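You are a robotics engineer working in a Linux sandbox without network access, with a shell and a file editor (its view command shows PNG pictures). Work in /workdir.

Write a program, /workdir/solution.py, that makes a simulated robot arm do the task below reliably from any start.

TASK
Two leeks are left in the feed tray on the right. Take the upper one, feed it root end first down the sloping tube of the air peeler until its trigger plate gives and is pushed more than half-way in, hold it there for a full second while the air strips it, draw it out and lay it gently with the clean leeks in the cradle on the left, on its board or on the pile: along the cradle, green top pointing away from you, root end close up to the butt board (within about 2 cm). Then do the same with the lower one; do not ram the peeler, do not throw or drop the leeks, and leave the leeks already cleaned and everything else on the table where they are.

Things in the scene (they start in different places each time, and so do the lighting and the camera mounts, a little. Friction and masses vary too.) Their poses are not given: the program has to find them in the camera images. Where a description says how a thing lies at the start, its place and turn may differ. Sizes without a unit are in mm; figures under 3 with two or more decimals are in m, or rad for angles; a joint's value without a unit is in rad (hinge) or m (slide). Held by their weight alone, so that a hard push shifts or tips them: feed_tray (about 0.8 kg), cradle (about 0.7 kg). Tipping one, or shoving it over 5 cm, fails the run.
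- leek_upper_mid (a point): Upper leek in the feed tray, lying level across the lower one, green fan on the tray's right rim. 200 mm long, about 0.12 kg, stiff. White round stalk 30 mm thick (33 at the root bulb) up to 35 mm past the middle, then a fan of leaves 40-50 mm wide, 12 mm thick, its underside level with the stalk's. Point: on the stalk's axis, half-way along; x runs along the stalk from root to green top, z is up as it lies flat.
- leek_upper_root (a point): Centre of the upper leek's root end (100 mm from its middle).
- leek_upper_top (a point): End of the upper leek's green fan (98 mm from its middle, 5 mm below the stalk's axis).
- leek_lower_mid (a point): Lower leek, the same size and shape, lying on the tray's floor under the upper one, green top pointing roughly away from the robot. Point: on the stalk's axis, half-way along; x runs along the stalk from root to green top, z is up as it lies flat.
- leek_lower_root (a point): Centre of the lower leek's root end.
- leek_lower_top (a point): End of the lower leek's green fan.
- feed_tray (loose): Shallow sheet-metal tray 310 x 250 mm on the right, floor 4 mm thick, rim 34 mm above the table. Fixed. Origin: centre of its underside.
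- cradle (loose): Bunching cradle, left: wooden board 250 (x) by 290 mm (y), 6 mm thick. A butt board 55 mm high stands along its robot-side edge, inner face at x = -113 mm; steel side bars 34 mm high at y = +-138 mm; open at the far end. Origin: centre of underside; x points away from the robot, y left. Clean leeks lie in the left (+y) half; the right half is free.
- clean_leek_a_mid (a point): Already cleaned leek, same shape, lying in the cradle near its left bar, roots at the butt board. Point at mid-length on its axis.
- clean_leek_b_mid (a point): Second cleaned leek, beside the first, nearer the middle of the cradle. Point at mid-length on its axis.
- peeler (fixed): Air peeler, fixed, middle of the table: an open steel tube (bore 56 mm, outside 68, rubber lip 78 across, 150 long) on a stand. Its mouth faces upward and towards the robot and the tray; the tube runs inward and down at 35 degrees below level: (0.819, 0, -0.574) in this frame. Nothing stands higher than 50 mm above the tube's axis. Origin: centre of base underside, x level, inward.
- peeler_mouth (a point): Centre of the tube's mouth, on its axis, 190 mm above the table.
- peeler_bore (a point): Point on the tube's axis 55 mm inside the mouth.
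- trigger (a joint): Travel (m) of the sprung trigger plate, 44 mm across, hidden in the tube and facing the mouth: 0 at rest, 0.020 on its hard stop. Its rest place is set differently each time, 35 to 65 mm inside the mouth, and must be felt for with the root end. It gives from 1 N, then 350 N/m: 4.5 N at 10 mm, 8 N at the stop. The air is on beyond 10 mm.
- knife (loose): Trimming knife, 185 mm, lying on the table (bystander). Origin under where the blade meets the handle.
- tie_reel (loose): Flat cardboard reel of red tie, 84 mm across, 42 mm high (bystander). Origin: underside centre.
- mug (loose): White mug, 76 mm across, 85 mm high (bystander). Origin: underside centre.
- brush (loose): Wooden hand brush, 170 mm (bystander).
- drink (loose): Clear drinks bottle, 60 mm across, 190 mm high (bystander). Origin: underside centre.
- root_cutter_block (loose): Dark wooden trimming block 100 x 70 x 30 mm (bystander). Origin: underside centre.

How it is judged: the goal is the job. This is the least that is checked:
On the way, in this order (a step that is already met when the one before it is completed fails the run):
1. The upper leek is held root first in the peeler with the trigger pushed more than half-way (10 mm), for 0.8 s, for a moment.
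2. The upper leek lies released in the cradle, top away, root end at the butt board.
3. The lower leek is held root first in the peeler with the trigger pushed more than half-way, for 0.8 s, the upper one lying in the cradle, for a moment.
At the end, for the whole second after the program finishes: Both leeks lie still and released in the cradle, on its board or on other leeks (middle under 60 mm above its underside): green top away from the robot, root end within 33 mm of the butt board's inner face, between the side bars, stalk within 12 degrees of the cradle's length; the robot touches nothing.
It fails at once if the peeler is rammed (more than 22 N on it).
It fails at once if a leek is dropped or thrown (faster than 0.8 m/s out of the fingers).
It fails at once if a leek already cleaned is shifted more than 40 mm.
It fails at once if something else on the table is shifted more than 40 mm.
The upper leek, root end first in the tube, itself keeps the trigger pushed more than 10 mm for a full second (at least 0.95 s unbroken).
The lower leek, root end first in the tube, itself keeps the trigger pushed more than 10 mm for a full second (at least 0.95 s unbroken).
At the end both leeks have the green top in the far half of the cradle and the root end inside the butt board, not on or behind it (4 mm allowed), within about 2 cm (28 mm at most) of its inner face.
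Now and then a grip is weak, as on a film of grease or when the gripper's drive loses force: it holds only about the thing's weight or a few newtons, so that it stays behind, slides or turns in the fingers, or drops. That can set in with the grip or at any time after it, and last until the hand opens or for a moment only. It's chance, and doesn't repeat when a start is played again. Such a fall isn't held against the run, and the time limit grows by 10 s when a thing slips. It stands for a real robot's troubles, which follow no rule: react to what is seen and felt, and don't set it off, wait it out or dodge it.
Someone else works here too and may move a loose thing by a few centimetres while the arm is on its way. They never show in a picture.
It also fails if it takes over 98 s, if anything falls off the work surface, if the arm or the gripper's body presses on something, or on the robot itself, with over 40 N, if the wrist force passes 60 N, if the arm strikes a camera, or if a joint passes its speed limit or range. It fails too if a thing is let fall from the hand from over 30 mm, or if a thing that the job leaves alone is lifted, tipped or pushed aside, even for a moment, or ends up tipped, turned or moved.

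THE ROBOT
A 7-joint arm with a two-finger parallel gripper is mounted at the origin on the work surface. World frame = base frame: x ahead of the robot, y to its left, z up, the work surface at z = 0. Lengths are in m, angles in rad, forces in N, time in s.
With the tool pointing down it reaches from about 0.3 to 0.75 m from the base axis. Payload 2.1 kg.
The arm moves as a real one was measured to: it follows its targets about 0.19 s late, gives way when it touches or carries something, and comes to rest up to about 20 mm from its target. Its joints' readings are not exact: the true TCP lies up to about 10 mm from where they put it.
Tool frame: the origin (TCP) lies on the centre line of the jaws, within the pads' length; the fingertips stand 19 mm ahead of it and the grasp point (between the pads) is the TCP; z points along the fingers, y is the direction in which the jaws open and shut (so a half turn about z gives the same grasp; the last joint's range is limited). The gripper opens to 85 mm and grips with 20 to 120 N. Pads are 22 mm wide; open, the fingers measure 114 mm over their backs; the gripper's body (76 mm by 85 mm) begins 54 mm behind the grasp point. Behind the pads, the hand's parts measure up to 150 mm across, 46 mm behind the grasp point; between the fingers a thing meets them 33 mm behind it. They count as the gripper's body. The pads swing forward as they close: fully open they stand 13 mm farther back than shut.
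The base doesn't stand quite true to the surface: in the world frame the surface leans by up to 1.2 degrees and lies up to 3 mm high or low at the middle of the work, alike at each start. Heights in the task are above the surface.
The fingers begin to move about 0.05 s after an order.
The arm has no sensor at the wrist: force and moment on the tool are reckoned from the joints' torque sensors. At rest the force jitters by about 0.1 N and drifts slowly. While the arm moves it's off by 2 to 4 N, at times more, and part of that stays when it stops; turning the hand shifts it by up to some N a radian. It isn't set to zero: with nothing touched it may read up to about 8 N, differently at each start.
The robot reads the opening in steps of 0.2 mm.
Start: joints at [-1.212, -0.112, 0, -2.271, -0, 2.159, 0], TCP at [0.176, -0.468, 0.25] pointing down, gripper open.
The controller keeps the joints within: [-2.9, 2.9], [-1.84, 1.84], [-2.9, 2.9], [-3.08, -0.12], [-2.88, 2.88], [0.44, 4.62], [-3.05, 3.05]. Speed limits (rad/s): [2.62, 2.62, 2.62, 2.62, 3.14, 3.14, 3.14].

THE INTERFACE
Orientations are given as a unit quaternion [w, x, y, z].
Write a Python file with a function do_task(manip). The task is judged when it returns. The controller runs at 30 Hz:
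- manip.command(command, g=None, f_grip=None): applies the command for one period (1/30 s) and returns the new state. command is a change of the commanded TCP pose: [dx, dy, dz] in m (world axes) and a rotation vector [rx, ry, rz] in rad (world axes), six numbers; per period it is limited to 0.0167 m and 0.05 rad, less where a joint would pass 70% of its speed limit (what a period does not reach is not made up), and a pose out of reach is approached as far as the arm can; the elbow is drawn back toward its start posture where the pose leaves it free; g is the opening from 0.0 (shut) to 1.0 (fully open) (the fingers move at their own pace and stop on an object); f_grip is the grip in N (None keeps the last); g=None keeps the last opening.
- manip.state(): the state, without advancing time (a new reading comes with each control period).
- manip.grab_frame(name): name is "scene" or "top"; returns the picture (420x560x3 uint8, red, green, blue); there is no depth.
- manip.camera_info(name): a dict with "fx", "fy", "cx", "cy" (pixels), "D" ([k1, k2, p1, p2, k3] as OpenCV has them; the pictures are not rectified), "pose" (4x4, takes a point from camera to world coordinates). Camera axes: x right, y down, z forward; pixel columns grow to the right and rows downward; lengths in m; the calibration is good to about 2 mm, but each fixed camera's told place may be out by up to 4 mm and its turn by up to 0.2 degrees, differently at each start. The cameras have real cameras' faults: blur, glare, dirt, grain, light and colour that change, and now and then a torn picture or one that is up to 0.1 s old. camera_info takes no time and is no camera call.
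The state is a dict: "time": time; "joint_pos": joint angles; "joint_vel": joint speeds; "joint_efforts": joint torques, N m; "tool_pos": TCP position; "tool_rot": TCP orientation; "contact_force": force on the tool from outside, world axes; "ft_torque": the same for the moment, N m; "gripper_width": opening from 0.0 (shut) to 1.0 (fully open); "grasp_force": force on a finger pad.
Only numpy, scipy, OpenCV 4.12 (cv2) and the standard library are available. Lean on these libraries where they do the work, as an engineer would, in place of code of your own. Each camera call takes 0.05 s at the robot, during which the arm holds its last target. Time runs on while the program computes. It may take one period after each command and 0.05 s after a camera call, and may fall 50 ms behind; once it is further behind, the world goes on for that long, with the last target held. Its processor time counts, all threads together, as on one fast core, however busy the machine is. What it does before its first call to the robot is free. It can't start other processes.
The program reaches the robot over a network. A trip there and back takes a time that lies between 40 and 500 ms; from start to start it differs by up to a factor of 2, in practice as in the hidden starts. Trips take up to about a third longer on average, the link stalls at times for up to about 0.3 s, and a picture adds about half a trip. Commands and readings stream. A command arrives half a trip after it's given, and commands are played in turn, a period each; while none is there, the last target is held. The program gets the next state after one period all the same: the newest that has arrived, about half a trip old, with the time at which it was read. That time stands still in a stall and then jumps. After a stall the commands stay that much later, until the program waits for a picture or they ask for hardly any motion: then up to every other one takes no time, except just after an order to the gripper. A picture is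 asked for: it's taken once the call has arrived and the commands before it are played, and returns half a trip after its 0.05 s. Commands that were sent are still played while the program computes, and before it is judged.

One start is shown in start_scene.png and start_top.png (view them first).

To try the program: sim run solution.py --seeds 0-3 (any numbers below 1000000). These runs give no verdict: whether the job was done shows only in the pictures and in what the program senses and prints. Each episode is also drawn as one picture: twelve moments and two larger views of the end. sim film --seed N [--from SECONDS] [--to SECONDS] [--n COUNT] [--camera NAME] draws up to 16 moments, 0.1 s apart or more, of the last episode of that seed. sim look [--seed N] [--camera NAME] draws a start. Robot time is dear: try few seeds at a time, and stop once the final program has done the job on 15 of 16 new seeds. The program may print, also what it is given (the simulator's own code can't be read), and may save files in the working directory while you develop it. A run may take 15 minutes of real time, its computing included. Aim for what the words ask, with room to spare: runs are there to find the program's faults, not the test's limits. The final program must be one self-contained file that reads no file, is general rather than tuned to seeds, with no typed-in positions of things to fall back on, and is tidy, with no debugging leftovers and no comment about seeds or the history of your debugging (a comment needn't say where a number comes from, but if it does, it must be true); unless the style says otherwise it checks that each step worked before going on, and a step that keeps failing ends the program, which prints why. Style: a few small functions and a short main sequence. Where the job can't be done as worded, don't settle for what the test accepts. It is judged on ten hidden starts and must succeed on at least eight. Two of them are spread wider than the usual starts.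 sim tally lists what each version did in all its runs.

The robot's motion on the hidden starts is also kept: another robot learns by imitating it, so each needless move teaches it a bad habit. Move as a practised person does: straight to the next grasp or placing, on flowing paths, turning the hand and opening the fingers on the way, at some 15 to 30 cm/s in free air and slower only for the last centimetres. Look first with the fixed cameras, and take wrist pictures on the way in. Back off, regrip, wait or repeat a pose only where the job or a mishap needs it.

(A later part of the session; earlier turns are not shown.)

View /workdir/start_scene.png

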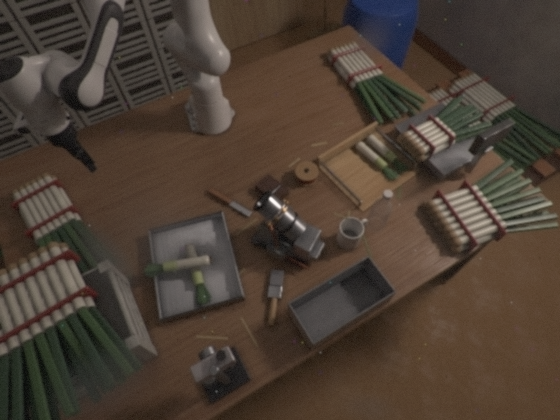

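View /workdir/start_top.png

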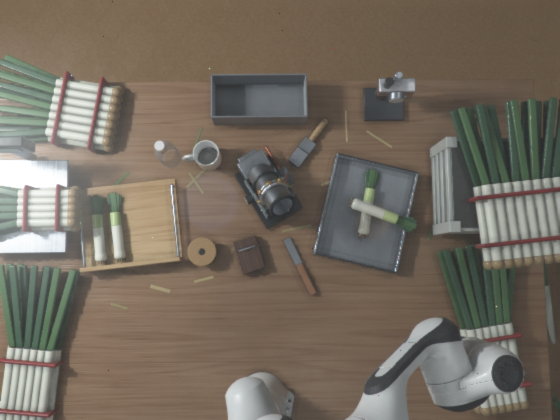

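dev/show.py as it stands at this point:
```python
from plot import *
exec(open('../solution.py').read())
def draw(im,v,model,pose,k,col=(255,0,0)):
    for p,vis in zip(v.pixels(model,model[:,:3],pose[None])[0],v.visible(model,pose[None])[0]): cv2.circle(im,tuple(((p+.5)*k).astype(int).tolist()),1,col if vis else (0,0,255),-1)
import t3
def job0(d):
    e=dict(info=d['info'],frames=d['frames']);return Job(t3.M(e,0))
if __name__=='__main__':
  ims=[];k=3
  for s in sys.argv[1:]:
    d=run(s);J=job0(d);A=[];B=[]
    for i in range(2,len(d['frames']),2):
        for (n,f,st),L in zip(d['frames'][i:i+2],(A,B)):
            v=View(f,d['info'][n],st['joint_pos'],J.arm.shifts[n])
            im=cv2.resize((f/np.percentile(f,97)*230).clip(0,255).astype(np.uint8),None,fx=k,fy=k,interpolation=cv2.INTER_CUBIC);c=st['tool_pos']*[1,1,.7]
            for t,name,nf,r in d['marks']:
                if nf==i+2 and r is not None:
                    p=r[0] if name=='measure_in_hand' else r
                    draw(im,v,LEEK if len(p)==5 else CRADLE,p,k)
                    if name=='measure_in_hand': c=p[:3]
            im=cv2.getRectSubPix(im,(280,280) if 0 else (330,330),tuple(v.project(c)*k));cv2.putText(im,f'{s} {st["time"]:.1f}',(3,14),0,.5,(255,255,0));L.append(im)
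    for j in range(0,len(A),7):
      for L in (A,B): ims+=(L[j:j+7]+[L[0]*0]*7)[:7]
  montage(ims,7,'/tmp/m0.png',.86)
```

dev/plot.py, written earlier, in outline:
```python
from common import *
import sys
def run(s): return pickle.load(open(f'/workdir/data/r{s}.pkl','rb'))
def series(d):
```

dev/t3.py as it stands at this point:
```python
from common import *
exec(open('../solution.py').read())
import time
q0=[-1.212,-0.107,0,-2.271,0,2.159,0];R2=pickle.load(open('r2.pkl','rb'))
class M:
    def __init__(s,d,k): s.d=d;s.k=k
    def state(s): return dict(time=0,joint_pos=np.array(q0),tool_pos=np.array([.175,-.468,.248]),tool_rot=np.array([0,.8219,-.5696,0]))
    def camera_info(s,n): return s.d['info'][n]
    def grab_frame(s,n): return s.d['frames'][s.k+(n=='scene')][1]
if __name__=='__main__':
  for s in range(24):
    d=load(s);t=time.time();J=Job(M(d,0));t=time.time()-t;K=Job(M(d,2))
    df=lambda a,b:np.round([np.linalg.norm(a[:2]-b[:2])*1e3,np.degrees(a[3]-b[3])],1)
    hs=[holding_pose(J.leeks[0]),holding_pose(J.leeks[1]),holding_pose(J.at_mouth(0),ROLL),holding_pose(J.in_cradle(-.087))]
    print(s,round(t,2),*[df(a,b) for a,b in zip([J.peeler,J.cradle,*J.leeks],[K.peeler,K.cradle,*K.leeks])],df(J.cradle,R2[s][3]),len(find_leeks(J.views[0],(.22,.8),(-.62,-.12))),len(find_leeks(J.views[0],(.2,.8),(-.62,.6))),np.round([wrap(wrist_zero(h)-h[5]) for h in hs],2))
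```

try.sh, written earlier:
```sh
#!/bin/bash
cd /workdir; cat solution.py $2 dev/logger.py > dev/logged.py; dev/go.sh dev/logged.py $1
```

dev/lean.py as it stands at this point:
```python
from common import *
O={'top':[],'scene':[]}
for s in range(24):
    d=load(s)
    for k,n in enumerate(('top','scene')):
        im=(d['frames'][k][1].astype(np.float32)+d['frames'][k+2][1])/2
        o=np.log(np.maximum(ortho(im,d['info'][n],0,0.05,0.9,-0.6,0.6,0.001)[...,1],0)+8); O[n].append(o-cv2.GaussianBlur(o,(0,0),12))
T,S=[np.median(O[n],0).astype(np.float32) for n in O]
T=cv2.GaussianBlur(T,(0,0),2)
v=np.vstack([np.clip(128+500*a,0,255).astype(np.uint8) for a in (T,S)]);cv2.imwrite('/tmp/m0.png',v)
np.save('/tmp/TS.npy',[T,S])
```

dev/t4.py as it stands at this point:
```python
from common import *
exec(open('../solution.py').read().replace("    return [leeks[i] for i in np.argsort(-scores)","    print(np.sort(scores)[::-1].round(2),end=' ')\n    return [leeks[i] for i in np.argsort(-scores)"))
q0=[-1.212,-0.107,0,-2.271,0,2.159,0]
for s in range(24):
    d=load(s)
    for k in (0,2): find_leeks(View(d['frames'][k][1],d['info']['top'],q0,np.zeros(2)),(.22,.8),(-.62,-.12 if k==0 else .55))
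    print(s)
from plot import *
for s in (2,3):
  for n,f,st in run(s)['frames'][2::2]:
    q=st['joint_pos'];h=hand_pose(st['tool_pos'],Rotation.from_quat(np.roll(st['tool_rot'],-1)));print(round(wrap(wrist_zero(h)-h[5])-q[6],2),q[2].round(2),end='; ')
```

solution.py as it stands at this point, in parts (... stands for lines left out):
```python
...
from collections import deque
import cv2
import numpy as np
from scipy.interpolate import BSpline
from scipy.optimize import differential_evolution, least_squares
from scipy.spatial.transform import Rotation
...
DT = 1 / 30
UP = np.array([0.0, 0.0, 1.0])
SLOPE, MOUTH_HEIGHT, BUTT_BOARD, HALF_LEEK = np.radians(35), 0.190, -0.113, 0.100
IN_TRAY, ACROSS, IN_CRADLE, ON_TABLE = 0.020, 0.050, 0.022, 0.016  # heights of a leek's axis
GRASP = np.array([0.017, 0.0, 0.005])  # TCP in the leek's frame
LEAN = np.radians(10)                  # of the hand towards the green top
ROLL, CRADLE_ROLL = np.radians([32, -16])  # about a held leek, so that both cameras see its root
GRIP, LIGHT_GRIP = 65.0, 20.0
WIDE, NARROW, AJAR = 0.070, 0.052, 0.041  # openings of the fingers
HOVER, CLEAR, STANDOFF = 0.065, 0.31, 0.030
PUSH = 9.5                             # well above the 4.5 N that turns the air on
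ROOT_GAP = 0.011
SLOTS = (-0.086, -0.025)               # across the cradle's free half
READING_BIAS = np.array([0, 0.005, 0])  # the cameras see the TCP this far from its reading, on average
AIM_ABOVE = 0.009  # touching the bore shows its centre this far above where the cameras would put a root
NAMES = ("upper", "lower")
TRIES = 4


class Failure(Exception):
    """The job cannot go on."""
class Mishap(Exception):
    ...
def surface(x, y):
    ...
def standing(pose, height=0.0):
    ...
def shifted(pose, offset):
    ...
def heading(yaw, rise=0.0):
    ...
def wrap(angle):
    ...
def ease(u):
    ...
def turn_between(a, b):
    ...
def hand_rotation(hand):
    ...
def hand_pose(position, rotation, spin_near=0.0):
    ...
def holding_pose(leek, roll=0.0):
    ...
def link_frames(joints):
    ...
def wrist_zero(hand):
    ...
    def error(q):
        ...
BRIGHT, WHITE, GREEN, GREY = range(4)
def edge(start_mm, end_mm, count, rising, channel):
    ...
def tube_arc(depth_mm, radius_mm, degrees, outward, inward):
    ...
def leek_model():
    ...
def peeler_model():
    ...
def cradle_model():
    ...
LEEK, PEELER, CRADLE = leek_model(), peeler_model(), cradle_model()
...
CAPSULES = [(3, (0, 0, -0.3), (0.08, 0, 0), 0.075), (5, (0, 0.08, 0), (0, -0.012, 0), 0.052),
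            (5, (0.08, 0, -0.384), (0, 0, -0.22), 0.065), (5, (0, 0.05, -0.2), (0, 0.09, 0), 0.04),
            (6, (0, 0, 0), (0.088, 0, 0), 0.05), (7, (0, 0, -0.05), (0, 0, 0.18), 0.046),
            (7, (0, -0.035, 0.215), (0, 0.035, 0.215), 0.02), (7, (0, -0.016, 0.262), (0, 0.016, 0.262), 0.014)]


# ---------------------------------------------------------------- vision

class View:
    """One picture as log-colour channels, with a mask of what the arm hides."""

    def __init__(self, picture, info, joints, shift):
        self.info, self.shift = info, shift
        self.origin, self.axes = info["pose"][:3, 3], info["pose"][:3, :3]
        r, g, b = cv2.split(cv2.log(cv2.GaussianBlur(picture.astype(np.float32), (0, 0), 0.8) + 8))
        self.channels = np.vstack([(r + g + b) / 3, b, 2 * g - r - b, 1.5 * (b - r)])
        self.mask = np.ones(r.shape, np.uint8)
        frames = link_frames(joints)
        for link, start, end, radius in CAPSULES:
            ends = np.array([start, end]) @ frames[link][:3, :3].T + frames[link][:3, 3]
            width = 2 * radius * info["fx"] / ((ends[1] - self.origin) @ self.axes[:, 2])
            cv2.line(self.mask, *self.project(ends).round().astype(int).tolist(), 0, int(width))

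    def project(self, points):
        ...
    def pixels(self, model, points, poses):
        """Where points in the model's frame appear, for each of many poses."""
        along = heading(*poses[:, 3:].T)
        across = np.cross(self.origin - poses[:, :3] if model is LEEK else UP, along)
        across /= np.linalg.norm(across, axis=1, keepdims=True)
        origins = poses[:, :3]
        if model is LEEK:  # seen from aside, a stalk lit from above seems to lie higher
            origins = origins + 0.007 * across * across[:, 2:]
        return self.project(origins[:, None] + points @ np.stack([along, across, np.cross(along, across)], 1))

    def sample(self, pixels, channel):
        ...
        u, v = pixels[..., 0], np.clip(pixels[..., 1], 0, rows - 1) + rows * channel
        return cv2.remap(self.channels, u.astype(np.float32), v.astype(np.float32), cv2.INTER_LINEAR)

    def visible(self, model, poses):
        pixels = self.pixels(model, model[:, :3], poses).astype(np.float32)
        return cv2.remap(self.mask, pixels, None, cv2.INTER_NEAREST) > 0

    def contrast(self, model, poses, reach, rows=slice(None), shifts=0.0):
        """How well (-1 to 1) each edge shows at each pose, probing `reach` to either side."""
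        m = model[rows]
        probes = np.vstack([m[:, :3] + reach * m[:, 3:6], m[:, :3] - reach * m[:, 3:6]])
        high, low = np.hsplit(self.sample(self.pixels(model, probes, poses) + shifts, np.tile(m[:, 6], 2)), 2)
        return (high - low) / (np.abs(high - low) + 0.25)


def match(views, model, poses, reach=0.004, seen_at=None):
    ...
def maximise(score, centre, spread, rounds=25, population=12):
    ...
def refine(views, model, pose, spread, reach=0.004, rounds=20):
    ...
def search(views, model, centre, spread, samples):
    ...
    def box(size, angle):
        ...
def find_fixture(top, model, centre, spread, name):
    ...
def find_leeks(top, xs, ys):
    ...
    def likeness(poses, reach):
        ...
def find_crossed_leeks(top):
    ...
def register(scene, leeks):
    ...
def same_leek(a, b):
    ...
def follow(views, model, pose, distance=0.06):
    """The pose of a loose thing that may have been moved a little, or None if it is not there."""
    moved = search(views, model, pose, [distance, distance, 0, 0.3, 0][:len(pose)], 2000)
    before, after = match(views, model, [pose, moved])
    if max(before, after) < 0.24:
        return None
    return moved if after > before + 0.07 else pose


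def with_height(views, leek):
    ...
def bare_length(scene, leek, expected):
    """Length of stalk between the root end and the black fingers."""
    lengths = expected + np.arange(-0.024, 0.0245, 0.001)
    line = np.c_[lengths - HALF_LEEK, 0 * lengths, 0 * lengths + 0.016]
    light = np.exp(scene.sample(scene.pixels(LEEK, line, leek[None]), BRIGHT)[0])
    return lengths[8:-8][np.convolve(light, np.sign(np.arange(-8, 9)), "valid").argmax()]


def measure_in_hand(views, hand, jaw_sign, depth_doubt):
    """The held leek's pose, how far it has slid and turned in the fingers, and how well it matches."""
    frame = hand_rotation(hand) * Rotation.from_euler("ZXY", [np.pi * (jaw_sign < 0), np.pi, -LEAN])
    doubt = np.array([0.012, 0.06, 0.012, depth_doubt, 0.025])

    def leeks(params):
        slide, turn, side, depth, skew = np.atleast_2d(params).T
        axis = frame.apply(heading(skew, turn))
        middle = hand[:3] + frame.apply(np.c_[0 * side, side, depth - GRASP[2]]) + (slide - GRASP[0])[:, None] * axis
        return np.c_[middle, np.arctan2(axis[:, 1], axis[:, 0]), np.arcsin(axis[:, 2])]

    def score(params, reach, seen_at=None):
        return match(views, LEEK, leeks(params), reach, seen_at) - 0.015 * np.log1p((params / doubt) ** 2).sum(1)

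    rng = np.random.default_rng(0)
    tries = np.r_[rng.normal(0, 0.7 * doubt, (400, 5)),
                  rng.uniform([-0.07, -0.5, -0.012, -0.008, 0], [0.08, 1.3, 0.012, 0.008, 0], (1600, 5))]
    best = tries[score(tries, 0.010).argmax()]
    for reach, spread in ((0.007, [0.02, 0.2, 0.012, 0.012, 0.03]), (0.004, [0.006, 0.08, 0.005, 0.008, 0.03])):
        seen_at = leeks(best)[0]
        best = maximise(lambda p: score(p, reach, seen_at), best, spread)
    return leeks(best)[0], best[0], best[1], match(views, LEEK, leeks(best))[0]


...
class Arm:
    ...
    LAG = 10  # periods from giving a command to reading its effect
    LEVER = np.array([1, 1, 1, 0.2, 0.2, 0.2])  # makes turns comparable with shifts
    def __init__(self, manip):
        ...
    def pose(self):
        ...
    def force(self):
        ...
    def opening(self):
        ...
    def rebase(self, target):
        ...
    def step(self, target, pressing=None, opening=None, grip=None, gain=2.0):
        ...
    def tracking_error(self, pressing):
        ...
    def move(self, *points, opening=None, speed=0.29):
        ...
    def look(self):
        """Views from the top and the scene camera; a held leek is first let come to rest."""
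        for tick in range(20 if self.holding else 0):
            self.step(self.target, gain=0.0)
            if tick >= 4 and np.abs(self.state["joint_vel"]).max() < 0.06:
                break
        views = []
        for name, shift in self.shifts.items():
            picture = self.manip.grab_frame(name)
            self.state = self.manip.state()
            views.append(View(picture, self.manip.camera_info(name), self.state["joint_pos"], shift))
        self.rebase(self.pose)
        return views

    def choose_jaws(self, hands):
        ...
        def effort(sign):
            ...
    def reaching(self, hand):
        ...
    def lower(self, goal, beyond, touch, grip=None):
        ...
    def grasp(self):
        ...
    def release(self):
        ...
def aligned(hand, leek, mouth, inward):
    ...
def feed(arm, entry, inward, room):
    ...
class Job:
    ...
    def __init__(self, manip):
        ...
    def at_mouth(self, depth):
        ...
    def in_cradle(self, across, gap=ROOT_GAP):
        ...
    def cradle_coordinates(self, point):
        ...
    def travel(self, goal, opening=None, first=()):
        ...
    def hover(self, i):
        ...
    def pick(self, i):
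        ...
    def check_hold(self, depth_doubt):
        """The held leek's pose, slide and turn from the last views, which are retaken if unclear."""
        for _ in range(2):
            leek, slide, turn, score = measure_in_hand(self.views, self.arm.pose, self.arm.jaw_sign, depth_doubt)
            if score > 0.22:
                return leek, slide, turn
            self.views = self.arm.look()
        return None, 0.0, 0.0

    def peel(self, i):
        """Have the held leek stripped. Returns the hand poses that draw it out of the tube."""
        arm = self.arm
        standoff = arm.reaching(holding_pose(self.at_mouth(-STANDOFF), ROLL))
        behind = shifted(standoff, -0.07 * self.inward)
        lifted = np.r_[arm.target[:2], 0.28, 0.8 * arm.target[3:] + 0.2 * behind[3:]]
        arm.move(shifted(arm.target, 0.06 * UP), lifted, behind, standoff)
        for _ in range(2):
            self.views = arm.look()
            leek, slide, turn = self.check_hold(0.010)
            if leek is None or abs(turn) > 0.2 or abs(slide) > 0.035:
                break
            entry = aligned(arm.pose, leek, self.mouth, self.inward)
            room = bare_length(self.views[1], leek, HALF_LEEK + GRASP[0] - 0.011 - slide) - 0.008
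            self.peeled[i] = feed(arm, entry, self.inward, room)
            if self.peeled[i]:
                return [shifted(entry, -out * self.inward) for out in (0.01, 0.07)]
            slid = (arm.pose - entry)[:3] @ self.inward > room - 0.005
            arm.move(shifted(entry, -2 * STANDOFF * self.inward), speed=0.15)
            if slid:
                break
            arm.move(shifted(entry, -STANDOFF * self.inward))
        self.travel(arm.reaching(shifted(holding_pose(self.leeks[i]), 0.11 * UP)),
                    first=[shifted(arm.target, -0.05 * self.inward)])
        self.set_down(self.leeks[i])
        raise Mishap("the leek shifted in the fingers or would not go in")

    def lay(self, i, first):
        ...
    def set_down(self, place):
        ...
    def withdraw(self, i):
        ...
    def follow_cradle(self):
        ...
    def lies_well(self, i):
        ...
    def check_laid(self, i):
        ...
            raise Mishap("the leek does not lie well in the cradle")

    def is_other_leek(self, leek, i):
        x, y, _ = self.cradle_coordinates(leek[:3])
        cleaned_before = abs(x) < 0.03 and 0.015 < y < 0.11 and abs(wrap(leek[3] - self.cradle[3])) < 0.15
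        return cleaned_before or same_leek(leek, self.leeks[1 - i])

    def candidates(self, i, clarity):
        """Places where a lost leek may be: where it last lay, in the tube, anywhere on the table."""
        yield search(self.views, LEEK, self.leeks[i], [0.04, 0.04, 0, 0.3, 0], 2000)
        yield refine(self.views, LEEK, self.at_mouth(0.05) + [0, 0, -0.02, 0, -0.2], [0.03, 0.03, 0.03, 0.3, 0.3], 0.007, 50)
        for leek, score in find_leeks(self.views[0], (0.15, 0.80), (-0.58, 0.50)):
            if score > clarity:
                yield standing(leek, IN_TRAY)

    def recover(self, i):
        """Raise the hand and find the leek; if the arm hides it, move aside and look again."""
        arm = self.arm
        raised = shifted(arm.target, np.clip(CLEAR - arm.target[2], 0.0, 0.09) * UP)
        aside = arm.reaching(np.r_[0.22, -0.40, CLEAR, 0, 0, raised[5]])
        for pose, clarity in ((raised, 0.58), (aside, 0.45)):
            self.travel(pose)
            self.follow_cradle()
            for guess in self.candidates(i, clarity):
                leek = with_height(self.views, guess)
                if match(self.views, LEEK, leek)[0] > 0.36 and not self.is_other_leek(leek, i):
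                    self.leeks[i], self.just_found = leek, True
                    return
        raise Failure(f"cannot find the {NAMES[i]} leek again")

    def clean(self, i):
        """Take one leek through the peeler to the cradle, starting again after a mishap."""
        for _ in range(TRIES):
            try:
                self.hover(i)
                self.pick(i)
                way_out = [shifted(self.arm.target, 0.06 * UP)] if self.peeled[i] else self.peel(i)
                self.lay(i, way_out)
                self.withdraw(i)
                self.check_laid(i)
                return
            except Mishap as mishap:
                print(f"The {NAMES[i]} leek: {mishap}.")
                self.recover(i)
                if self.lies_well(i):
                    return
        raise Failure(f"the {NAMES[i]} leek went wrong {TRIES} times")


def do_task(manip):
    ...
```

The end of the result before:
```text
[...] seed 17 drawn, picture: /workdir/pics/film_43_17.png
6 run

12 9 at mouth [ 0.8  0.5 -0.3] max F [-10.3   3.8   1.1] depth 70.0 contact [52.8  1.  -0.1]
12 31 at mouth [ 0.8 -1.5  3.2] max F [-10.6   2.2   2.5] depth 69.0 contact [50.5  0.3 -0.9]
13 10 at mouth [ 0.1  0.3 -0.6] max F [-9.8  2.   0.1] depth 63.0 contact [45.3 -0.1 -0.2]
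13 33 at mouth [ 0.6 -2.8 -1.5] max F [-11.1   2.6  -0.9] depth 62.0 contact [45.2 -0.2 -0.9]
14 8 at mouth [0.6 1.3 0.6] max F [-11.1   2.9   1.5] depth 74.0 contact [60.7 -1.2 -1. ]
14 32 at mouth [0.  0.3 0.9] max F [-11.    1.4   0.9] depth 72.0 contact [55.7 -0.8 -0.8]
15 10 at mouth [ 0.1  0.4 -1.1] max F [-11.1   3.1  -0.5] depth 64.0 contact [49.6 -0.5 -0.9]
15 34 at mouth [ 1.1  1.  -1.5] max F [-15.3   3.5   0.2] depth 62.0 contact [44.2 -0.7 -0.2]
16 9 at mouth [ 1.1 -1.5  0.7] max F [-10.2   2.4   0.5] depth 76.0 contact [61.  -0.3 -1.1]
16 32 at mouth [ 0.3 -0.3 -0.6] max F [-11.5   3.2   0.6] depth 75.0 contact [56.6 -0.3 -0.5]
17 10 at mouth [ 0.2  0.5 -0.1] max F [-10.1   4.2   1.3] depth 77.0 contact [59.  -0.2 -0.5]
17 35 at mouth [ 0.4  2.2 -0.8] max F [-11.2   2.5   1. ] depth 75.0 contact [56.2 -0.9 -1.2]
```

```bash
cd /workdir/dev; cat > t9.py <<'E'
from show import *
ims=[];k=5
for s in sys.argv[1:]:
    d=run(s);J=job0(d);last=0
    for t,name,nf,r in d['marks']:
        if name=='measure_in_hand' and r[0][2]<.2 and t-last>3:
            last=t
            for n,f,st in d['frames'][nf-2:nf]:
                v=View(f,d['info'][n],st['joint_pos'],J.arm.shifts[n]);im=cv2.resize((f/np.percentile(f,99)*250).clip(0,255).astype(np.uint8),None,fx=k,fy=k,interpolation=cv2.INTER_CUBIC)
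                c=v.contrast(LEEK,r[0][None],.004)[0]
                for p,vis,x in zip(v.pixels(LEEK,LEEK[:,:3],r[0][None])[0],v.visible(LEEK,r[0][None])[0],c):
                    if vis: cv2.circle(im,tuple(((p+.5)*k).astype(int).tolist()),2,(0,255,0) if x>.25 else (255,255,0) if x>0 else (255,0,0),-1)
                im=cv2.getRectSubPix(im,(320,460),tuple(v.project(r[0][:3])*k));cv2.putText(im,f'{s} {match([v],LEEK,r[0])[0]:.2f}',(3,14),0,.5,(0,0,255));ims.append(im)
            print(s,((d['frames'][nf-1][2]['tool_pos']-d['frames'][nf-2][2]['tool_pos'])*1e3).round(1),(J.cradle_coordinates(r[0][:3])*1e3).round())
montage(ims,6,'/tmp/m0.png')
E
python3 t9.py 12 15 16
```

View /tmp/m0.png

```text
12 [ 0.2 -0.2 -0.1] [  7. -79.  88.]
12 [-0.1 -0.  -0.1] [  3. -50.  95.]
15 [ 0.1 -0.1 -0. ] [ -1. -75.  87.]
15 [ 0.2 -0.1 -0. ] [ -2. -50.  94.]
16 [-0.1  0.  -0. ] [  2. -77.  92.]
16 [-0.1  0.   0. ] [ -0. -44.  92.]
```

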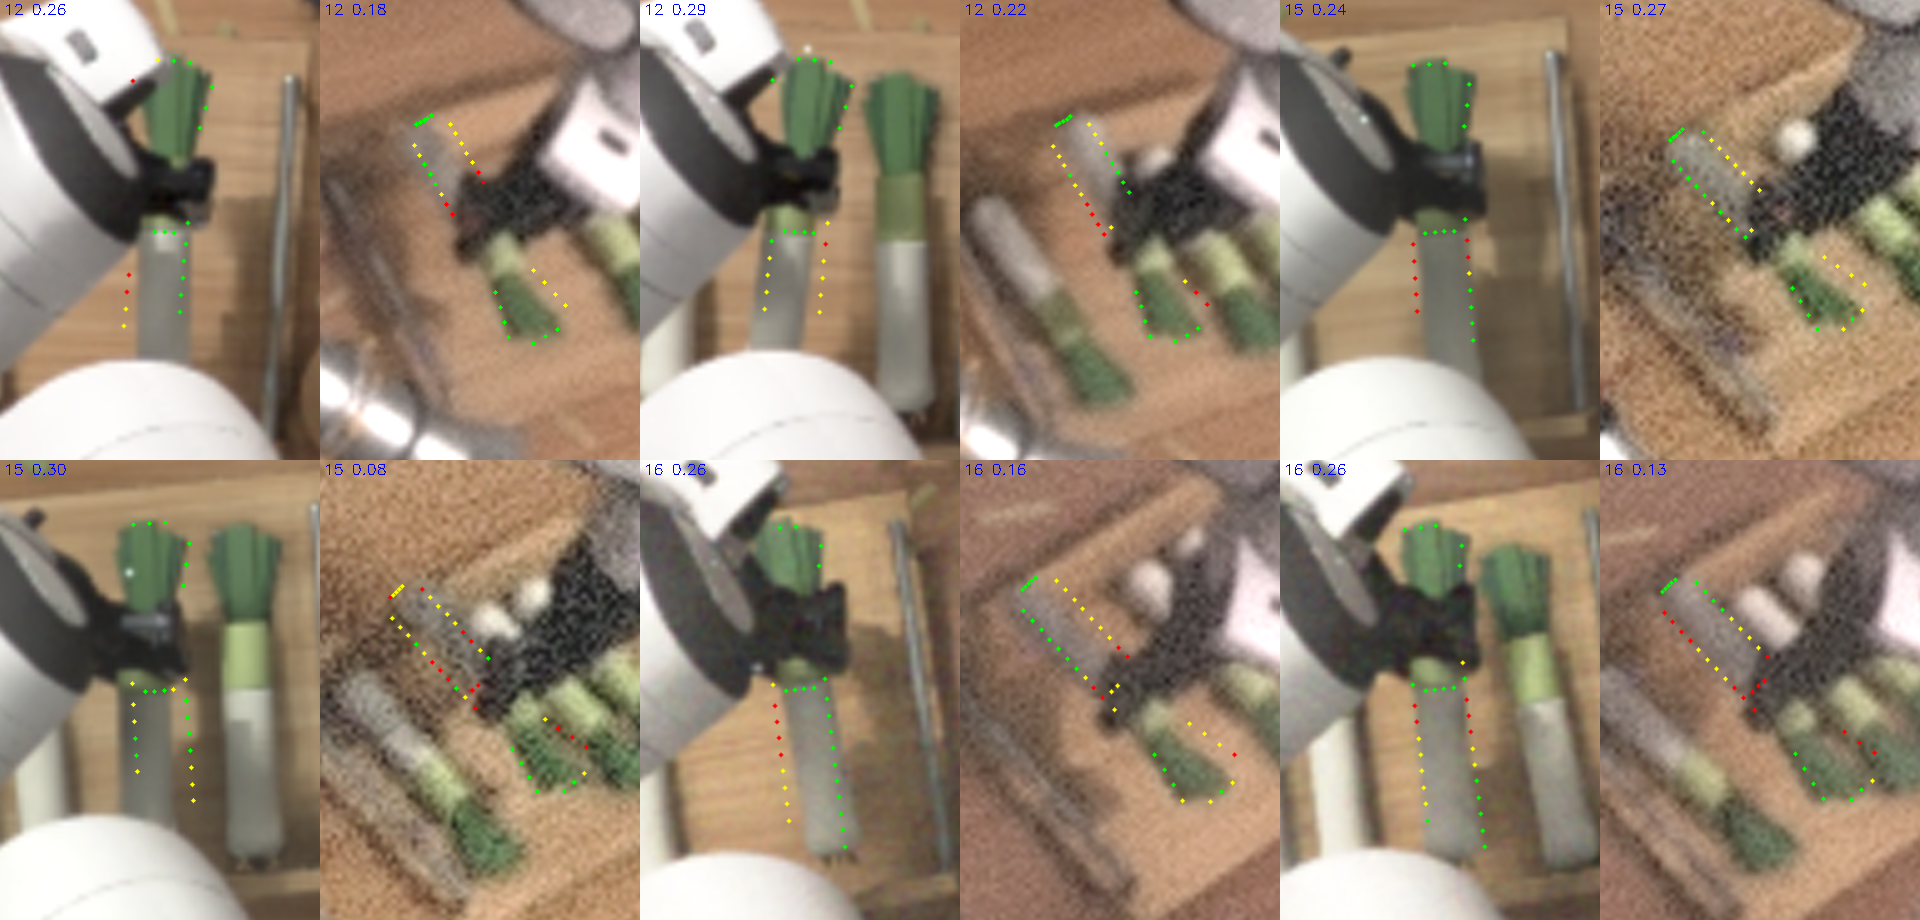

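```bash
cd /workdir/dev; cat > t10.py <<'E'
from plot import *
import t3
src=open('../solution.py').read()
def variant(k,h,lit):
    g={};s=src.replace("/ 3, b, 2 * g",f"/ 3, b - {k} * np.maximum(r - b - np.median((r - b)[::4, ::4]) + {h}, 0), 2 * g").replace("0.007 * across",f"{lit} * across");exec(s,g);return g
def ev(G):
  A=[];B=[];C=[]
  for s in range(8,18):
    d=run(s);J=G['Job'](t3.M(dict(info=d['info'],frames=d['frames']),0));C.append([G['match'](J.views[:1],G['LEEK'],J.leeks).min(),G['match'](J.views[1:],G['LEEK'],J.leeks).min()])
    left=np.cross(G['UP'],J.inward);left/=np.linalg.norm(left);up=np.cross(J.inward,left)
    for t,name,nf,r in d['marks']:
        if name!='measure_in_hand': continue
        V=[G['View'](f,d['info'][n],st['joint_pos'],J.arm.shifts[n]) for n,f,st in d['frames'][nf-2:nf]];J.arm.state=d['frames'][nf-1][2];h=J.arm.pose
        if h[1]<-.25: continue
        mouth=h[2]>.2;sign=1 if abs(G['wrap'](h[5]-r[0][3]))<1.5 else -1
        n=G['measure_in_hand'](V,h,sign,.01 if mouth else .003);root=n[0][:3]-.1*G['heading'](*n[0][3:])
        if mouth: A.append([*((root-J.mouth)@np.array([J.inward,left,up]).T*1e3),np.degrees(n[2]),n[3]])
        else: B.append([n[1]*1e3,np.degrees(n[2]),np.degrees(G['wrap'](2*(n[0][3]-h[5]))/2),n[3],*((root-h[:3])*1e3)])
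  return np.array(A),np.array(B),np.array(C)
np.set_printoptions(suppress=True,precision=2,linewidth=200)
A0=None
for v in [(0,0,.007),(1.2,.3,.007),(1.2,.3,.003),(2,.3,.003),(1.2,.45,.003)]:
    A,B,C=ev(variant(*v));A0=A if A0 is None else A0
    print(v,'mouth d',(A-A0)[:,:3].mean(0),(A-A0)[:,:3].std(0),'turn',A[:,3].mean().round(1),A[:,3].std().round(1),'score',np.percentile(A[:,4],[0,50]),'\n   cradle',np.median(B[:,:3],0),B[:,:3].std(0),'score',np.percentile(B[:,3],[0,20,50]),'tray',C.min(0),C.mean(0))
E
python3 t10.py
```

```text
(0, 0, 0.007) mouth d [0. 0. 0.] [0. 0. 0.] turn -1.5 1.3 score [0.42 0.5 ] 
   cradle [-7.23 -0.9   1.15] [3.38 9.06 3.12] score [0.17 0.19 0.25] tray [0.34 0.11] [0.47 0.27]
(1.2, 0.3, 0.007) mouth d [ 0.2  -0.65 -0.9 ] [0.58 0.83 1.04] turn -1.4 1.1 score [0.46 0.53] 
   cradle [-7.19 -0.48  1.06] [3.49 9.08 3.2 ] score [0.19 0.33 0.37] tray [0.32 0.11] [0.47 0.25]
(1.2, 0.3, 0.003) mouth d [ 0.5 -0.2 -0.5] [0.66 0.94 1.22] turn -1.4 1.1 score [0.47 0.53] 
   cradle [-7.95 -0.66  0.98] [3.24 7.82 2.69] score [0.18 0.34 0.37] tray [0.32 0.14] [0.47 0.26]
(2, 0.3, 0.003) mouth d [ 0.47 -0.57 -0.84] [1.   1.12 1.67] turn -1.4 1.1 score [0.48 0.55] 
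   cradle [-7.68 -0.88  1.08] [3.57 9.22 3.2 ] score [0.22 0.37 0.42] tray [0.32 0.13] [0.47 0.25]
(1.2, 0.45, 0.003) mouth d [ 0.52 -0.23 -0.71] [0.58 0.71 0.92] turn -1.4 1.2 score [0.47 0.54] 
   cradle [-7.87 -0.71  1.01] [3.29 7.78 2.68] score [0.19 0.34 0.37] tray [0.31 0.12] [0.46 0.26]
```

```bash
cd /workdir; cp solution.py dev/v_before.py; python3 - <<'E'
s=open('solution.py').read()
def rep(a,b):
    global s
    assert s.count(a)==1,a
    s=s.replace(a,b)
rep('''        self.channels = np.vstack([(r + g + b) / 3, b, 2 * g - r - b, 1.5 * (b - r)])
''','''        brown = np.maximum(r - b - np.median((r - b)[::4, ::4]) + 0.3, 0)
        self.channels = np.vstack([(r + g + b) / 3, b - 1.6 * brown, 2 * g - r - b, 1.5 * (b - r)])
''')
rep("def __init__(self, picture, info, joints, shift):\n        self.info, self.shift = info, shift","def __init__(self, picture, info, joints, shift, blur):\n        self.info, self.shift, self.blur = info, shift, blur")
rep("        m = model[rows]\n        probes = np.vstack([m[:, :3] + reach * m[:, 3:6], m[:, :3] - reach * m[:, 3:6]])\n","        step = (reach + self.blur) * model[:, 3:6]\n        probes = np.vstack([model[:, :3] + step, model[:, :3] - step])\n")
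rep("np.tile(m[:, 6], 2)","np.tile(model[:, 6], 2)");rep("reach, rows=slice(None), shifts","reach, shifts")
rep('self.state["joint_pos"], shift))','self.state["joint_pos"], shift, BLUR[name]))')
rep('NAMES = (','BLUR = {"top": 0.0, "scene": 0.002}\nNAMES = (')
rep("0.007 * across","0.005 * across")
open('solution.py','w').write(s)
E
cd dev; sed -i "s/J.arm.shifts\[n\])/J.arm.shifts[n],BLUR[n])/" show.py t9.py
python3 - <<'E'
exec(open('t10.py').read().split("np.set_printoptions")[0].replace("J.arm.shifts[n])","J.arm.shifts[n],*([G['BLUR'][n]] if 'BLUR' in G else []))"))
np.set_printoptions(suppress=True,precision=2,linewidth=200);A0=None
for f in ('v_before.py','../solution.py'):
    G={};exec(open(f).read(),G);A,B,C=ev(G);A0=A if A0 is None else A0
    print('mouth d',(A-A0)[:,:3].mean(0),(A-A0)[:,:3].std(0),'turn',A[:,3].mean().round(1),A[:,3].std().round(1),'score',np.percentile(A[:,4],[0,50]),'\n   cradle',np.median(B[:,:3],0),B[:,:3].std(0),'score',np.percentile(B[:,3],[0,20,50]),'tray',C.min(0),C.mean(0))
print(B)
E
cat > t11.py <<'E'
from show import *
np.set_printoptions(suppress=True,precision=2,linewidth=200)
rng=np.random.default_rng(0);E={0:[],1:[],'c':[]};S={0:[],1:[]};empty=[];tube=[]
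for s in [2,3,4,5,7,9,10,11,12,13,14,15,16,17]:
    d=run(s);J=job0(d);k=0
    for nf in range(4,len(d['frames'])+1,2):
        st=d['frames'][nf-1][2];p=st['tool_pos'];V=[View(f,d['info'][n],q['joint_pos'],J.arm.shifts[n],BLUR[n]) for n,f,q in d['frames'][nf-2:nf]]
        if p[1]<-.2 and p[2]<.15:
            true=J.leeks[k];S[k].append(match(V,LEEK,true)[0])
            for _ in range(8):
                a=rng.uniform(0,7);g=true+[.035*np.cos(a),.035*np.sin(a),0,rng.uniform(-.15,.15),0];r=follow(V,LEEK,g)
                E[k].append([999,0] if r is None else [np.linalg.norm((r-true)[:2])*1e3,np.degrees(r[3]-true[3])])
                if E[k][-1][0]>10: print(s,k,np.round(E[k][-1]),match(V,LEEK,[true,g if r is None else r]))
            k+=1
        elif p[1]>.1 and p[2]<.15:
            for _ in range(4):
                a=rng.uniform(0,7);g=J.cradle+[.035*np.cos(a),.035*np.sin(a),0,rng.uniform(-.1,.1)];r=follow(V[:1],CRADLE,g)
                E['c'].append([999,0] if r is None else [np.linalg.norm((r-J.cradle)[:2])*1e3,np.degrees(r[3]-J.cradle[3])])
                if E['c'][-1][0]>6: print(s,'c',np.round(E['c'][-1]),match(V[:1],CRADLE,[J.cradle,g if r is None else r]))
            J.views=V;c=J.candidates(0,.45);empty.append(match(V,LEEK,with_height(V,next(c)))[0]);tube.append(match(V,LEEK,with_height(V,next(c)))[0])
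            for g in c:
                l=with_height(V,g);m=match(V,LEEK,l)[0]
                if m>.3 and not J.is_other_leek(l,0) and abs(J.cradle_coordinates(l[:3])[1])>.14: print('   decoy',s,l,round(m,2))
for k in E: print(k,np.percentile(np.abs(E[k]),[50,90,97],axis=0).T)
print(np.sort(S[0]),np.sort(S[1]),'\nempty',np.sort(empty),'\ntube',np.sort(tube))
E
python3 t11.py
```

```text
mouth d [0. 0. 0.] [0. 0. 0.] turn -1.5 1.3 score [0.42 0.5 ] 
   cradle [-7.23 -0.9   1.15] [3.38 9.06 3.12] score [0.17 0.19 0.25] tray [0.34 0.11] [0.47 0.27]
mouth d [ 0.43 -0.87 -1.08] [0.9  0.97 1.55] turn -1.7 1.2 score [0.5  0.58] 
   cradle [-7.7  -0.41  1.09] [4.36 7.52 2.46] score [0.23 0.39 0.43] tray [0.32 0.16] [0.47 0.31]
[[  -5.15    0.38    2.23    0.49 -122.06    7.29   -3.55]
 [  -4.45   -2.94   -0.02    0.41 -120.46   15.52   -0.81]
 [  -1.49   -0.19    1.57    0.48 -118.47   -2.8    -4.64]
 [ -11.74   -2.79    0.11    0.43 -128.63    3.25   -0.93]
 [  -5.11   -1.83    0.93    0.5  -121.63   10.19   -0.32]
 [  -5.16   -2.77    0.51    0.41 -121.08   15.51    0.37]
 [ -12.86   -0.27    1.23    0.38 -128.63   18.73   -2.24]
 [ -18.21   26.94   10.36    0.23 -123.22   -6.02  -65.99]
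 [ -18.45   24.59    9.04    0.26 -126.06   -7.28  -65.51]
 [  -3.2    -0.15    1.76    0.44 -120.56   -3.66   -2.45]
 [  -0.54    1.72    2.48    0.43 -117.88   -4.87   -6.68]
 [  -8.12   -1.27    0.81    0.43 -125.36   -2.14   -1.21]
 [  -6.09   -1.05    1.06    0.42 -122.94    6.22    0.45]
 [  -9.14   -3.12    0.2     0.44 -125.75    7.22    1.55]
 [  -8.09   -1.4     1.13    0.49 -122.9    23.19   -0.33]
 [ -14.08   -6.39   -0.71    0.47 -127.87   24.96   10.27]
 [  -7.68    2.21    2.13    0.5  -123.84  -15.74   -7.52]
 [ -11.58   -1.26    0.8     0.29 -127.5   -16.54    1.49]
 [  -8.76    0.19    1.15    0.34 -124.53  -18.72   -2.53]
 [  -5.64   -0.33    1.7     0.43 -120.89  -21.79   -2.29]
 [  -6.4     0.14    1.79    0.44 -121.6   -22.32   -2.92]
 [  -7.7    -0.41    1.01    0.39 -123.15  -20.11   -4.67]
 [  -8.03   -0.2     1.09    0.41 -123.41  -20.82   -4.19]
 [  -7.51   -2.09    0.77    0.52 -121.66   26.02    2.09]
 [  -9.64   -3.05    0.41    0.48 -124.43   22.36    5.04]]
   decoy 3 [ 0.33 -0.57  0.02 -2.95  0.3 ] 0.34
   decoy 4 [ 0.77 -0.22  0.02 -0.51  0.  ] 0.32
   decoy 4 [ 0.32 -0.56  0.03 -3.    0.38] 0.34
   decoy 4 [ 0.32 -0.56  0.02  0.29  0.  ] 0.34
   decoy 4 [ 0.81  0.46  0.05 -3.17  0.16] 0.42
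   decoy 4 [ 0.77 -0.22  0.02 -0.52  0.  ] 0.32
   decoy 4 [ 0.81  0.46  0.05 -3.17  0.15] 0.41
   decoy 5 [ 0.75 -0.19  0.02 -0.83  0.  ] 0.31
   decoy 5 [ 0.32 -0.56  0.02  0.28  0.  ] 0.34
   decoy 5 [ 0.33 -0.56  0.02  0.28  0.  ] 0.32
   decoy 7 [ 0.78 -0.19  0.02 -0.69  0.  ] 0.32
   decoy 9 [ 0.75 -0.21  0.02 -1.11  0.  ] 0.3
   decoy 10 [ 0.78 -0.19  0.02 -0.83  0.  ] 0.31
   decoy 10 [ 0.82  0.47  0.04 -3.3  -0.05] 0.47
   decoy 10 [ 0.82  0.47  0.04 -3.3  -0.04] 0.48
   decoy 10 [ 0.78 -0.18  0.02 -0.83  0.  ] 0.31
12 c [ 9. -1.] [0.41 0.42]
12 c [ 9. -1.] [0.41 0.42]
12 c [ 9. -1.] [0.41 0.42]
12 c [ 9. -1.] [0.41 0.42]
   decoy 14 [ 0.77 -0.19  0.02 -0.82  0.  ] 0.32
   decoy 14 [ 0.82  0.47  0.04 -3.27  0.02] 0.48
   decoy 14 [ 0.32 -0.56  0.02  0.28  0.  ] 0.32
   decoy 14 [ 0.77 -0.19  0.02 -0.89 -0.06] 0.34
   decoy 14 [ 0.82  0.47  0.04 -3.32 -0.1 ] 0.47
   decoy 14 [ 0.33 -0.55  0.05  0.3   0.15] 0.39
   decoy 16 [ 0.32 -0.56  0.02  0.28  0.  ] 0.3
   decoy 16 [ 0.34 -0.56  0.04  0.34  0.24] 0.37
   decoy 16 [ 0.32 -0.56  0.04 -3.02  0.38] 0.36
   decoy 16 [ 0.47 -0.13  0.02  0.02  0.  ] 0.31
0 [[2.23 5.26 6.16]
 [1.81 4.03 4.32]]
1 [[1.16 2.69 3.58]
 [1.2  2.79 2.98]]
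c [[0.71 2.41 3.81]
 [0.15 0.58 0.7 ]]
[0.28 0.37 0.37 0.38 0.38 0.4  0.42 0.43 0.44 0.46 0.46 0.46 0.48 0.49] [0.39 0.44 0.46 0.49 0.5  0.5  0.51 0.52 0.53 0.54 0.56 0.56 0.57 0.58] 
empty [0.05 0.07 0.07 0.07 0.07 0.07 0.07 0.08 0.08 0.08 0.09 0.09 0.09 0.09 0.09 0.09 0.1  0.11 0.11 0.11 0.11 0.11 0.11 0.12 0.12 0.12 0.12 0.12 0.13 0.13 0.13 0.13 0.13 0.13 0.13 0.13 0.15 0.16] 
tube [0.17 0.18 0.18 0.19 0.2  0.21 0.23 0.23 0.24 0.24 0.24 0.24 0.24 0.25 0.25 0.26 0.26 0.26 0.26 0.27 0.27 0.27 0.27 0.27 0.28 0.28 0.29 0.29 0.29 0.3  0.3  0.31 0.31 0.31 0.31 0.32 0.32 0.34]
```

```bash
cd /workdir; python3 - <<'E'
s=open('solution.py').read()
def rep(a,b):
    global s
    assert s.count(a)==1,a
    s=s.replace(a,b)
rep("AIM_ABOVE = 0.009","AIM_ABOVE = 0.008");rep("max(before, after) < 0.24","max(before, after) < 0.21")
rep('''        for _ in range(2):
            leek, slide, turn, score = measure_in_hand(self.views, self.arm.pose, self.arm.jaw_sign, depth_doubt)
            if score > 0.22:
                return leek, slide, turn
            self.views = self.arm.look()
''','''        for retake in (False, True):
            if retake:
                self.views = self.arm.look()
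            leek, slide, turn, score = measure_in_hand(self.views, self.arm.pose, self.arm.jaw_sign, depth_doubt)
            if score > 0.27:
                return leek, slide, turn
''')
a=s.index("    def candidates(self");b=s.index("    def clean(self")
s=s[:a]+'''    def candidates(self, i, clarity):
        """Guesses for a lost leek, each with the match it needs: where it lay, on the table, in the tube."""
        yield search(self.views, LEEK, self.leeks[i], [0.04, 0.04, 0, 0.3, 0], 2000), 0.30
        for leek, score in find_leeks(self.views[0], (0.12, 0.80), (-0.58, 0.55)):
            if score > clarity and np.hypot(*leek[:2]) < 0.75 and abs(leek[1]) < 0.51:
                yield standing(leek, IN_TRAY), 0.30
        sagging = self.at_mouth(0.05) - [0, 0, 0.02, 0, 0.2]
        yield refine(self.views, LEEK, sagging, [0.03, 0.03, 0.03, 0.3, 0.3], 0.007, rounds=50), 0.40

    def recover(self, i):
        """Raise the hand and find the leek; if the arm hides it, move aside and look again."""
        arm = self.arm
        raised = shifted(arm.target, np.clip(CLEAR - arm.target[2], 0.0, 0.09) * UP)
        aside = arm.reaching(np.r_[0.22, -0.40, CLEAR, 0, 0, raised[5]])
        for pose, clarity in ((raised, 0.58), (aside, 0.48)):
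            self.travel(pose)
            self.follow_cradle()
            for guess, needed in self.candidates(i, clarity):
                leek = with_height(self.views, guess)
                if match(self.views, LEEK, leek)[0] > needed and not self.is_other_leek(leek, i):
                    self.leeks[i], self.just_found = leek, True
                    return
        raise Failure(f"cannot find the {NAMES[i]} leek again")

'''+s[b:]
open('solution.py','w').write(s)
E
cat > dev/fault.py <<'E'
_step0=Arm.step
def _step(self,target,pressing=None,opening=None,grip=None,gain=2.0):
    S=self.__dict__;p=self.state['tool_pos']
    if self.holding and not S.get('fired') and WHEN(self,p):
        S['fired']=1;S['left']=TICKS;opening=self.opening+EXTRA;print(_t(),'INJECT',p.round(2))
    elif S.get('left',0)>0:
        S['left']-=1
        if opening is not None: S['left']=0
        elif S['left']==0: opening=0.0
    return _step0(self,target,pressing,opening,grip,gain)
Arm.step=_step
E
mk(){ (cat dev/fault.py; echo "WHEN=lambda a,p: $2; TICKS=$3; EXTRA=$4") > dev/f_$1.py; }
mk A "p[2]>.15" 10 0.0016; mk B "p[1]>-.22" 10 0.012; mk C "p[2]>.2 and np.linalg.norm(a.force)>9" 25 0.03
F="grep -v -e register -e drawn"
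dev/try.sh 18 dev/f_A.py | $F;  dev/try.sh 19 dev/f_B.py | $F; dev/try.sh 20 dev/f_C.py | $F; ls -t pics | head -3
```

```text
seed 18: ran (49.17 s, 1.4 s of it while the program computed)
  peaks (forces smoothed over 0.04 s; joint_speed as a share of its limit): {'wrist_N': 10.16, 'joint_speed': 0.53}
  printed:
    5.7 lower False [ 2.  -1.   1.   2.9 -0.7  0.5]
    6.2 grasp True 28.2 62
    7.1 INJECT [ 0.42 -0.37  0.16]
    9.7 measure_in_hand slide 5 turn -2.3 score 0.59 rooterr [ 4.6 -3.8  2.2] vis [28, 40] jaw -1 q7 -0.25
    9.7 bare_length true slide 4
    15.4 feed True depth 76 room 94 F [-8.1 -7.9  6.5]
    19.4 measure_in_hand slide -1 turn -0.4 score 0.52 rooterr [-0.8 -2.1  1. ] vis [19, 29] jaw -1 q7 -2.31
    21.3 lower True [-5.5 -2.4  0.5  0.2 -4.7  1.1]
    27.6 lies_well True gap 10.8 across -1.9 yaw 2.6
    29.1 lower False [-0.2  1.   2.5  3.3 -1.9 -1.9]
    29.7 grasp True 28.1 64
    34.5 measure_in_hand slide 0 turn -2.5 score 0.57 rooterr [ 0.2 -3.6  1.3] vis [28, 44] jaw -1 q7 -0.11
    34.5 bare_length true slide -1
    40.0 feed True depth 74 room 99 F [-7.7 -7.2  7.6]
    44.0 measure_in_hand slide -7 turn -2.9 score 0.54 rooterr [-6.5 -3.1  6.6] vis [20, 31] jaw -1 q7 -2.28
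    45.9 lower True [-4.7 -3.2  1.1  2.5 -4.5  0.6]
    47.8 lies_well True gap 12.7 across -0.4 yaw -0.1
    Both leeks are peeled and lie in the cradle.
1 run

seed 19: ran (55.33 s, 2.01 s of it while the program computed)
  peaks (forces smoothed over 0.04 s; joint_speed as a share of its limit): {'wrist_N': 9.83, 'joint_speed': 0.66}
  printed:
    4.8 lower False [ 0.3  0.4  0.5  1.3  0.9 -8.7]
    5.3 grasp True 28.2 63
    7.2 INJECT [ 0.45 -0.21  0.31]
    The upper leek: the leek slipped out of the fingers.
    9.2 with_height [ 0.357 -0.35   0.051 -1.762  0.   ] [0.17 0.17]
    9.3 find_leeks [([0.55, 0.45, 0.04], 0.87), ([0.55, 0.4, -0.02], 0.86), ([0.44, -0.25, 0.2], 0.85), ([0.36, -0.21, -2.3], 0.84), ([0.39, 0.56, -2.85], 0.48)]
    9.3 with_height [0.553 0.451 0.016 0.037 0.   ] [0.55 0.55]
    9.4 with_height [ 0.552  0.398  0.017 -0.024  0.   ] [0.56 0.56]
    9.4 with_height [ 0.442 -0.251  0.021  0.198  0.   ] [0.56 0.56]
    9.5 with_height [ 0.36  -0.216  0.032 -2.291 -0.152] [0.43 0.57]
    9.5 lies_well False gap -31.6 across -492.0 yaw -132.5
    13.1 lower False [ 1.  -0.1  3.5 -0.1  5.4  3.9]
    13.8 grasp True 28.4 64
    17.2 measure_in_hand slide 2 turn -1.9 score 0.57 rooterr [ 1.8 -3.9 10.4] vis [22, 44] jaw 1 q7 2.63
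    17.2 bare_length true slide 3
    22.3 feed True depth 69 room 95 F [-7.2 -5.9  6.2]
    26.9 measure_in_hand slide -9 turn -3.7 score 0.54 rooterr [-9.1  4.3  9. ] vis [24, 35] jaw 1 q7 0.63
    29.1 lower True [-2.6 -0.4  1.5  7.5  1.1  1.7]
    33.5 lies_well True gap 9.2 across -2.7 yaw -1.7
    33.6 follow leek [  1.  -9.   0. 176.   0.] [0.32 0.5 ]
    33.6 with_height [ 0.447 -0.258  0.021  0.273  0.   ] [0.5 0.5]
    35.1 lower False [-2.4  2.2  1.9  5.5 -1.6  1.9]
    35.6 grasp True 27.9 64
    39.7 measure_in_hand slide 2 turn -3.0 score 0.58 rooterr [ 1.8 -3.8  5. ] vis [22, 45] jaw 1 q7 2.64
    39.7 bare_length true slide 2
    44.9 feed True depth 69 room 96 F [-7.9 -5.4  7.2]
    49.5 measure_in_hand slide -10 turn -0.9 score 0.51 rooterr [-9.7  0.6  1.9] vis [24, 36] jaw 1 q7 0.66
    51.7 lower True [-1.1 -0.1  1.4 10.4 -1.3  0.1]
    53.9 lies_well True gap 11.2 across -0.9 yaw -2.9
    Both leeks are peeled and lie in the cradle.
1 run

seed 20: ran (52.54 s, 1.92 s of it while the program computed)
  peaks (forces smoothed over 0.04 s; joint_speed as a share of its limit): {'wrist_N': 10.58, 'joint_speed': 0.6}
  printed:
    4.5 lower False [ 1.5 -1.   0.6  0.5  0.3 -8.2]
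    4.9 grasp True 28.1 63
    8.3 measure_in_hand slide 3 turn -2.4 score 0.57 rooterr [ 3.5 -1.4 -0.4] vis [30, 44] jaw 1 q7 2.38
    8.3 bare_length true slide -1
    13.5 feed True depth 76 room 99 F [-2.3 -5.   2.8]
    14.1 INJECT [ 0.53 -0.13  0.24]
    The upper leek: the leek slipped out of the fingers.
    16.6 with_height [ 0.433 -0.404  0.051 -1.602  0.   ] [0.14 0.14]
    16.7 find_leeks [([0.48, -0.25, -0.24], 0.84), ([0.45, -0.32, 0.05], 0.79), ([0.75, -0.2, -0.92], 0.53), ([0.32, -0.57, -2.92], 0.52), ([0.39, 0.55, -2.87], 0.5)]
    16.8 with_height [ 0.475 -0.253  0.021 -0.238  0.   ] [0.53 0.53]
    16.8 lies_well False gap 225.8 across -448.6 yaw -2.5
    20.4 lower True [-0.1 -0.4 14.1  0.6  6.   2.6]
    21.2 grasp True 27.4 63
    26.1 measure_in_hand slide -6 turn 0.3 score 0.41 rooterr [ -5.9 -13.9  -1. ] vis [17, 34] jaw 1 q7 0.91
    27.5 lower True [-2.2 -2.4 12.  -3.9 -5.1 -6.8]
    31.9 lies_well True gap 11.5 across 1.4 yaw 1.1
    33.4 lower False [ 1.6  0.1  0.7  8.3 -4.4  5.8]
    33.9 grasp True 28.2 63
    37.8 measure_in_hand slide 5 turn -1.2 score 0.56 rooterr [ 4.6  2.5 -0.7] vis [30, 43] jaw 1 q7 2.45
    37.8 bare_length true slide 1
    43.4 feed True depth 74 room 97 F [-1.5 -5.6  3.2]
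    47.4 measure_in_hand slide -7 turn -3.3 score 0.44 rooterr [-6.6 -2.5  7.1] vis [18, 28] jaw 1 q7 0.95
    49.4 lower True [-3.  -4.2  0.9  2.9 -3.3 -0.5]
    51.2 lies_well True gap 7.5 across -2.7 yaw -3.4
    Both leeks are peeled and lie in the cradle.
1 run

film_46_20.png
film_45_19.png
film_44_18.png
```

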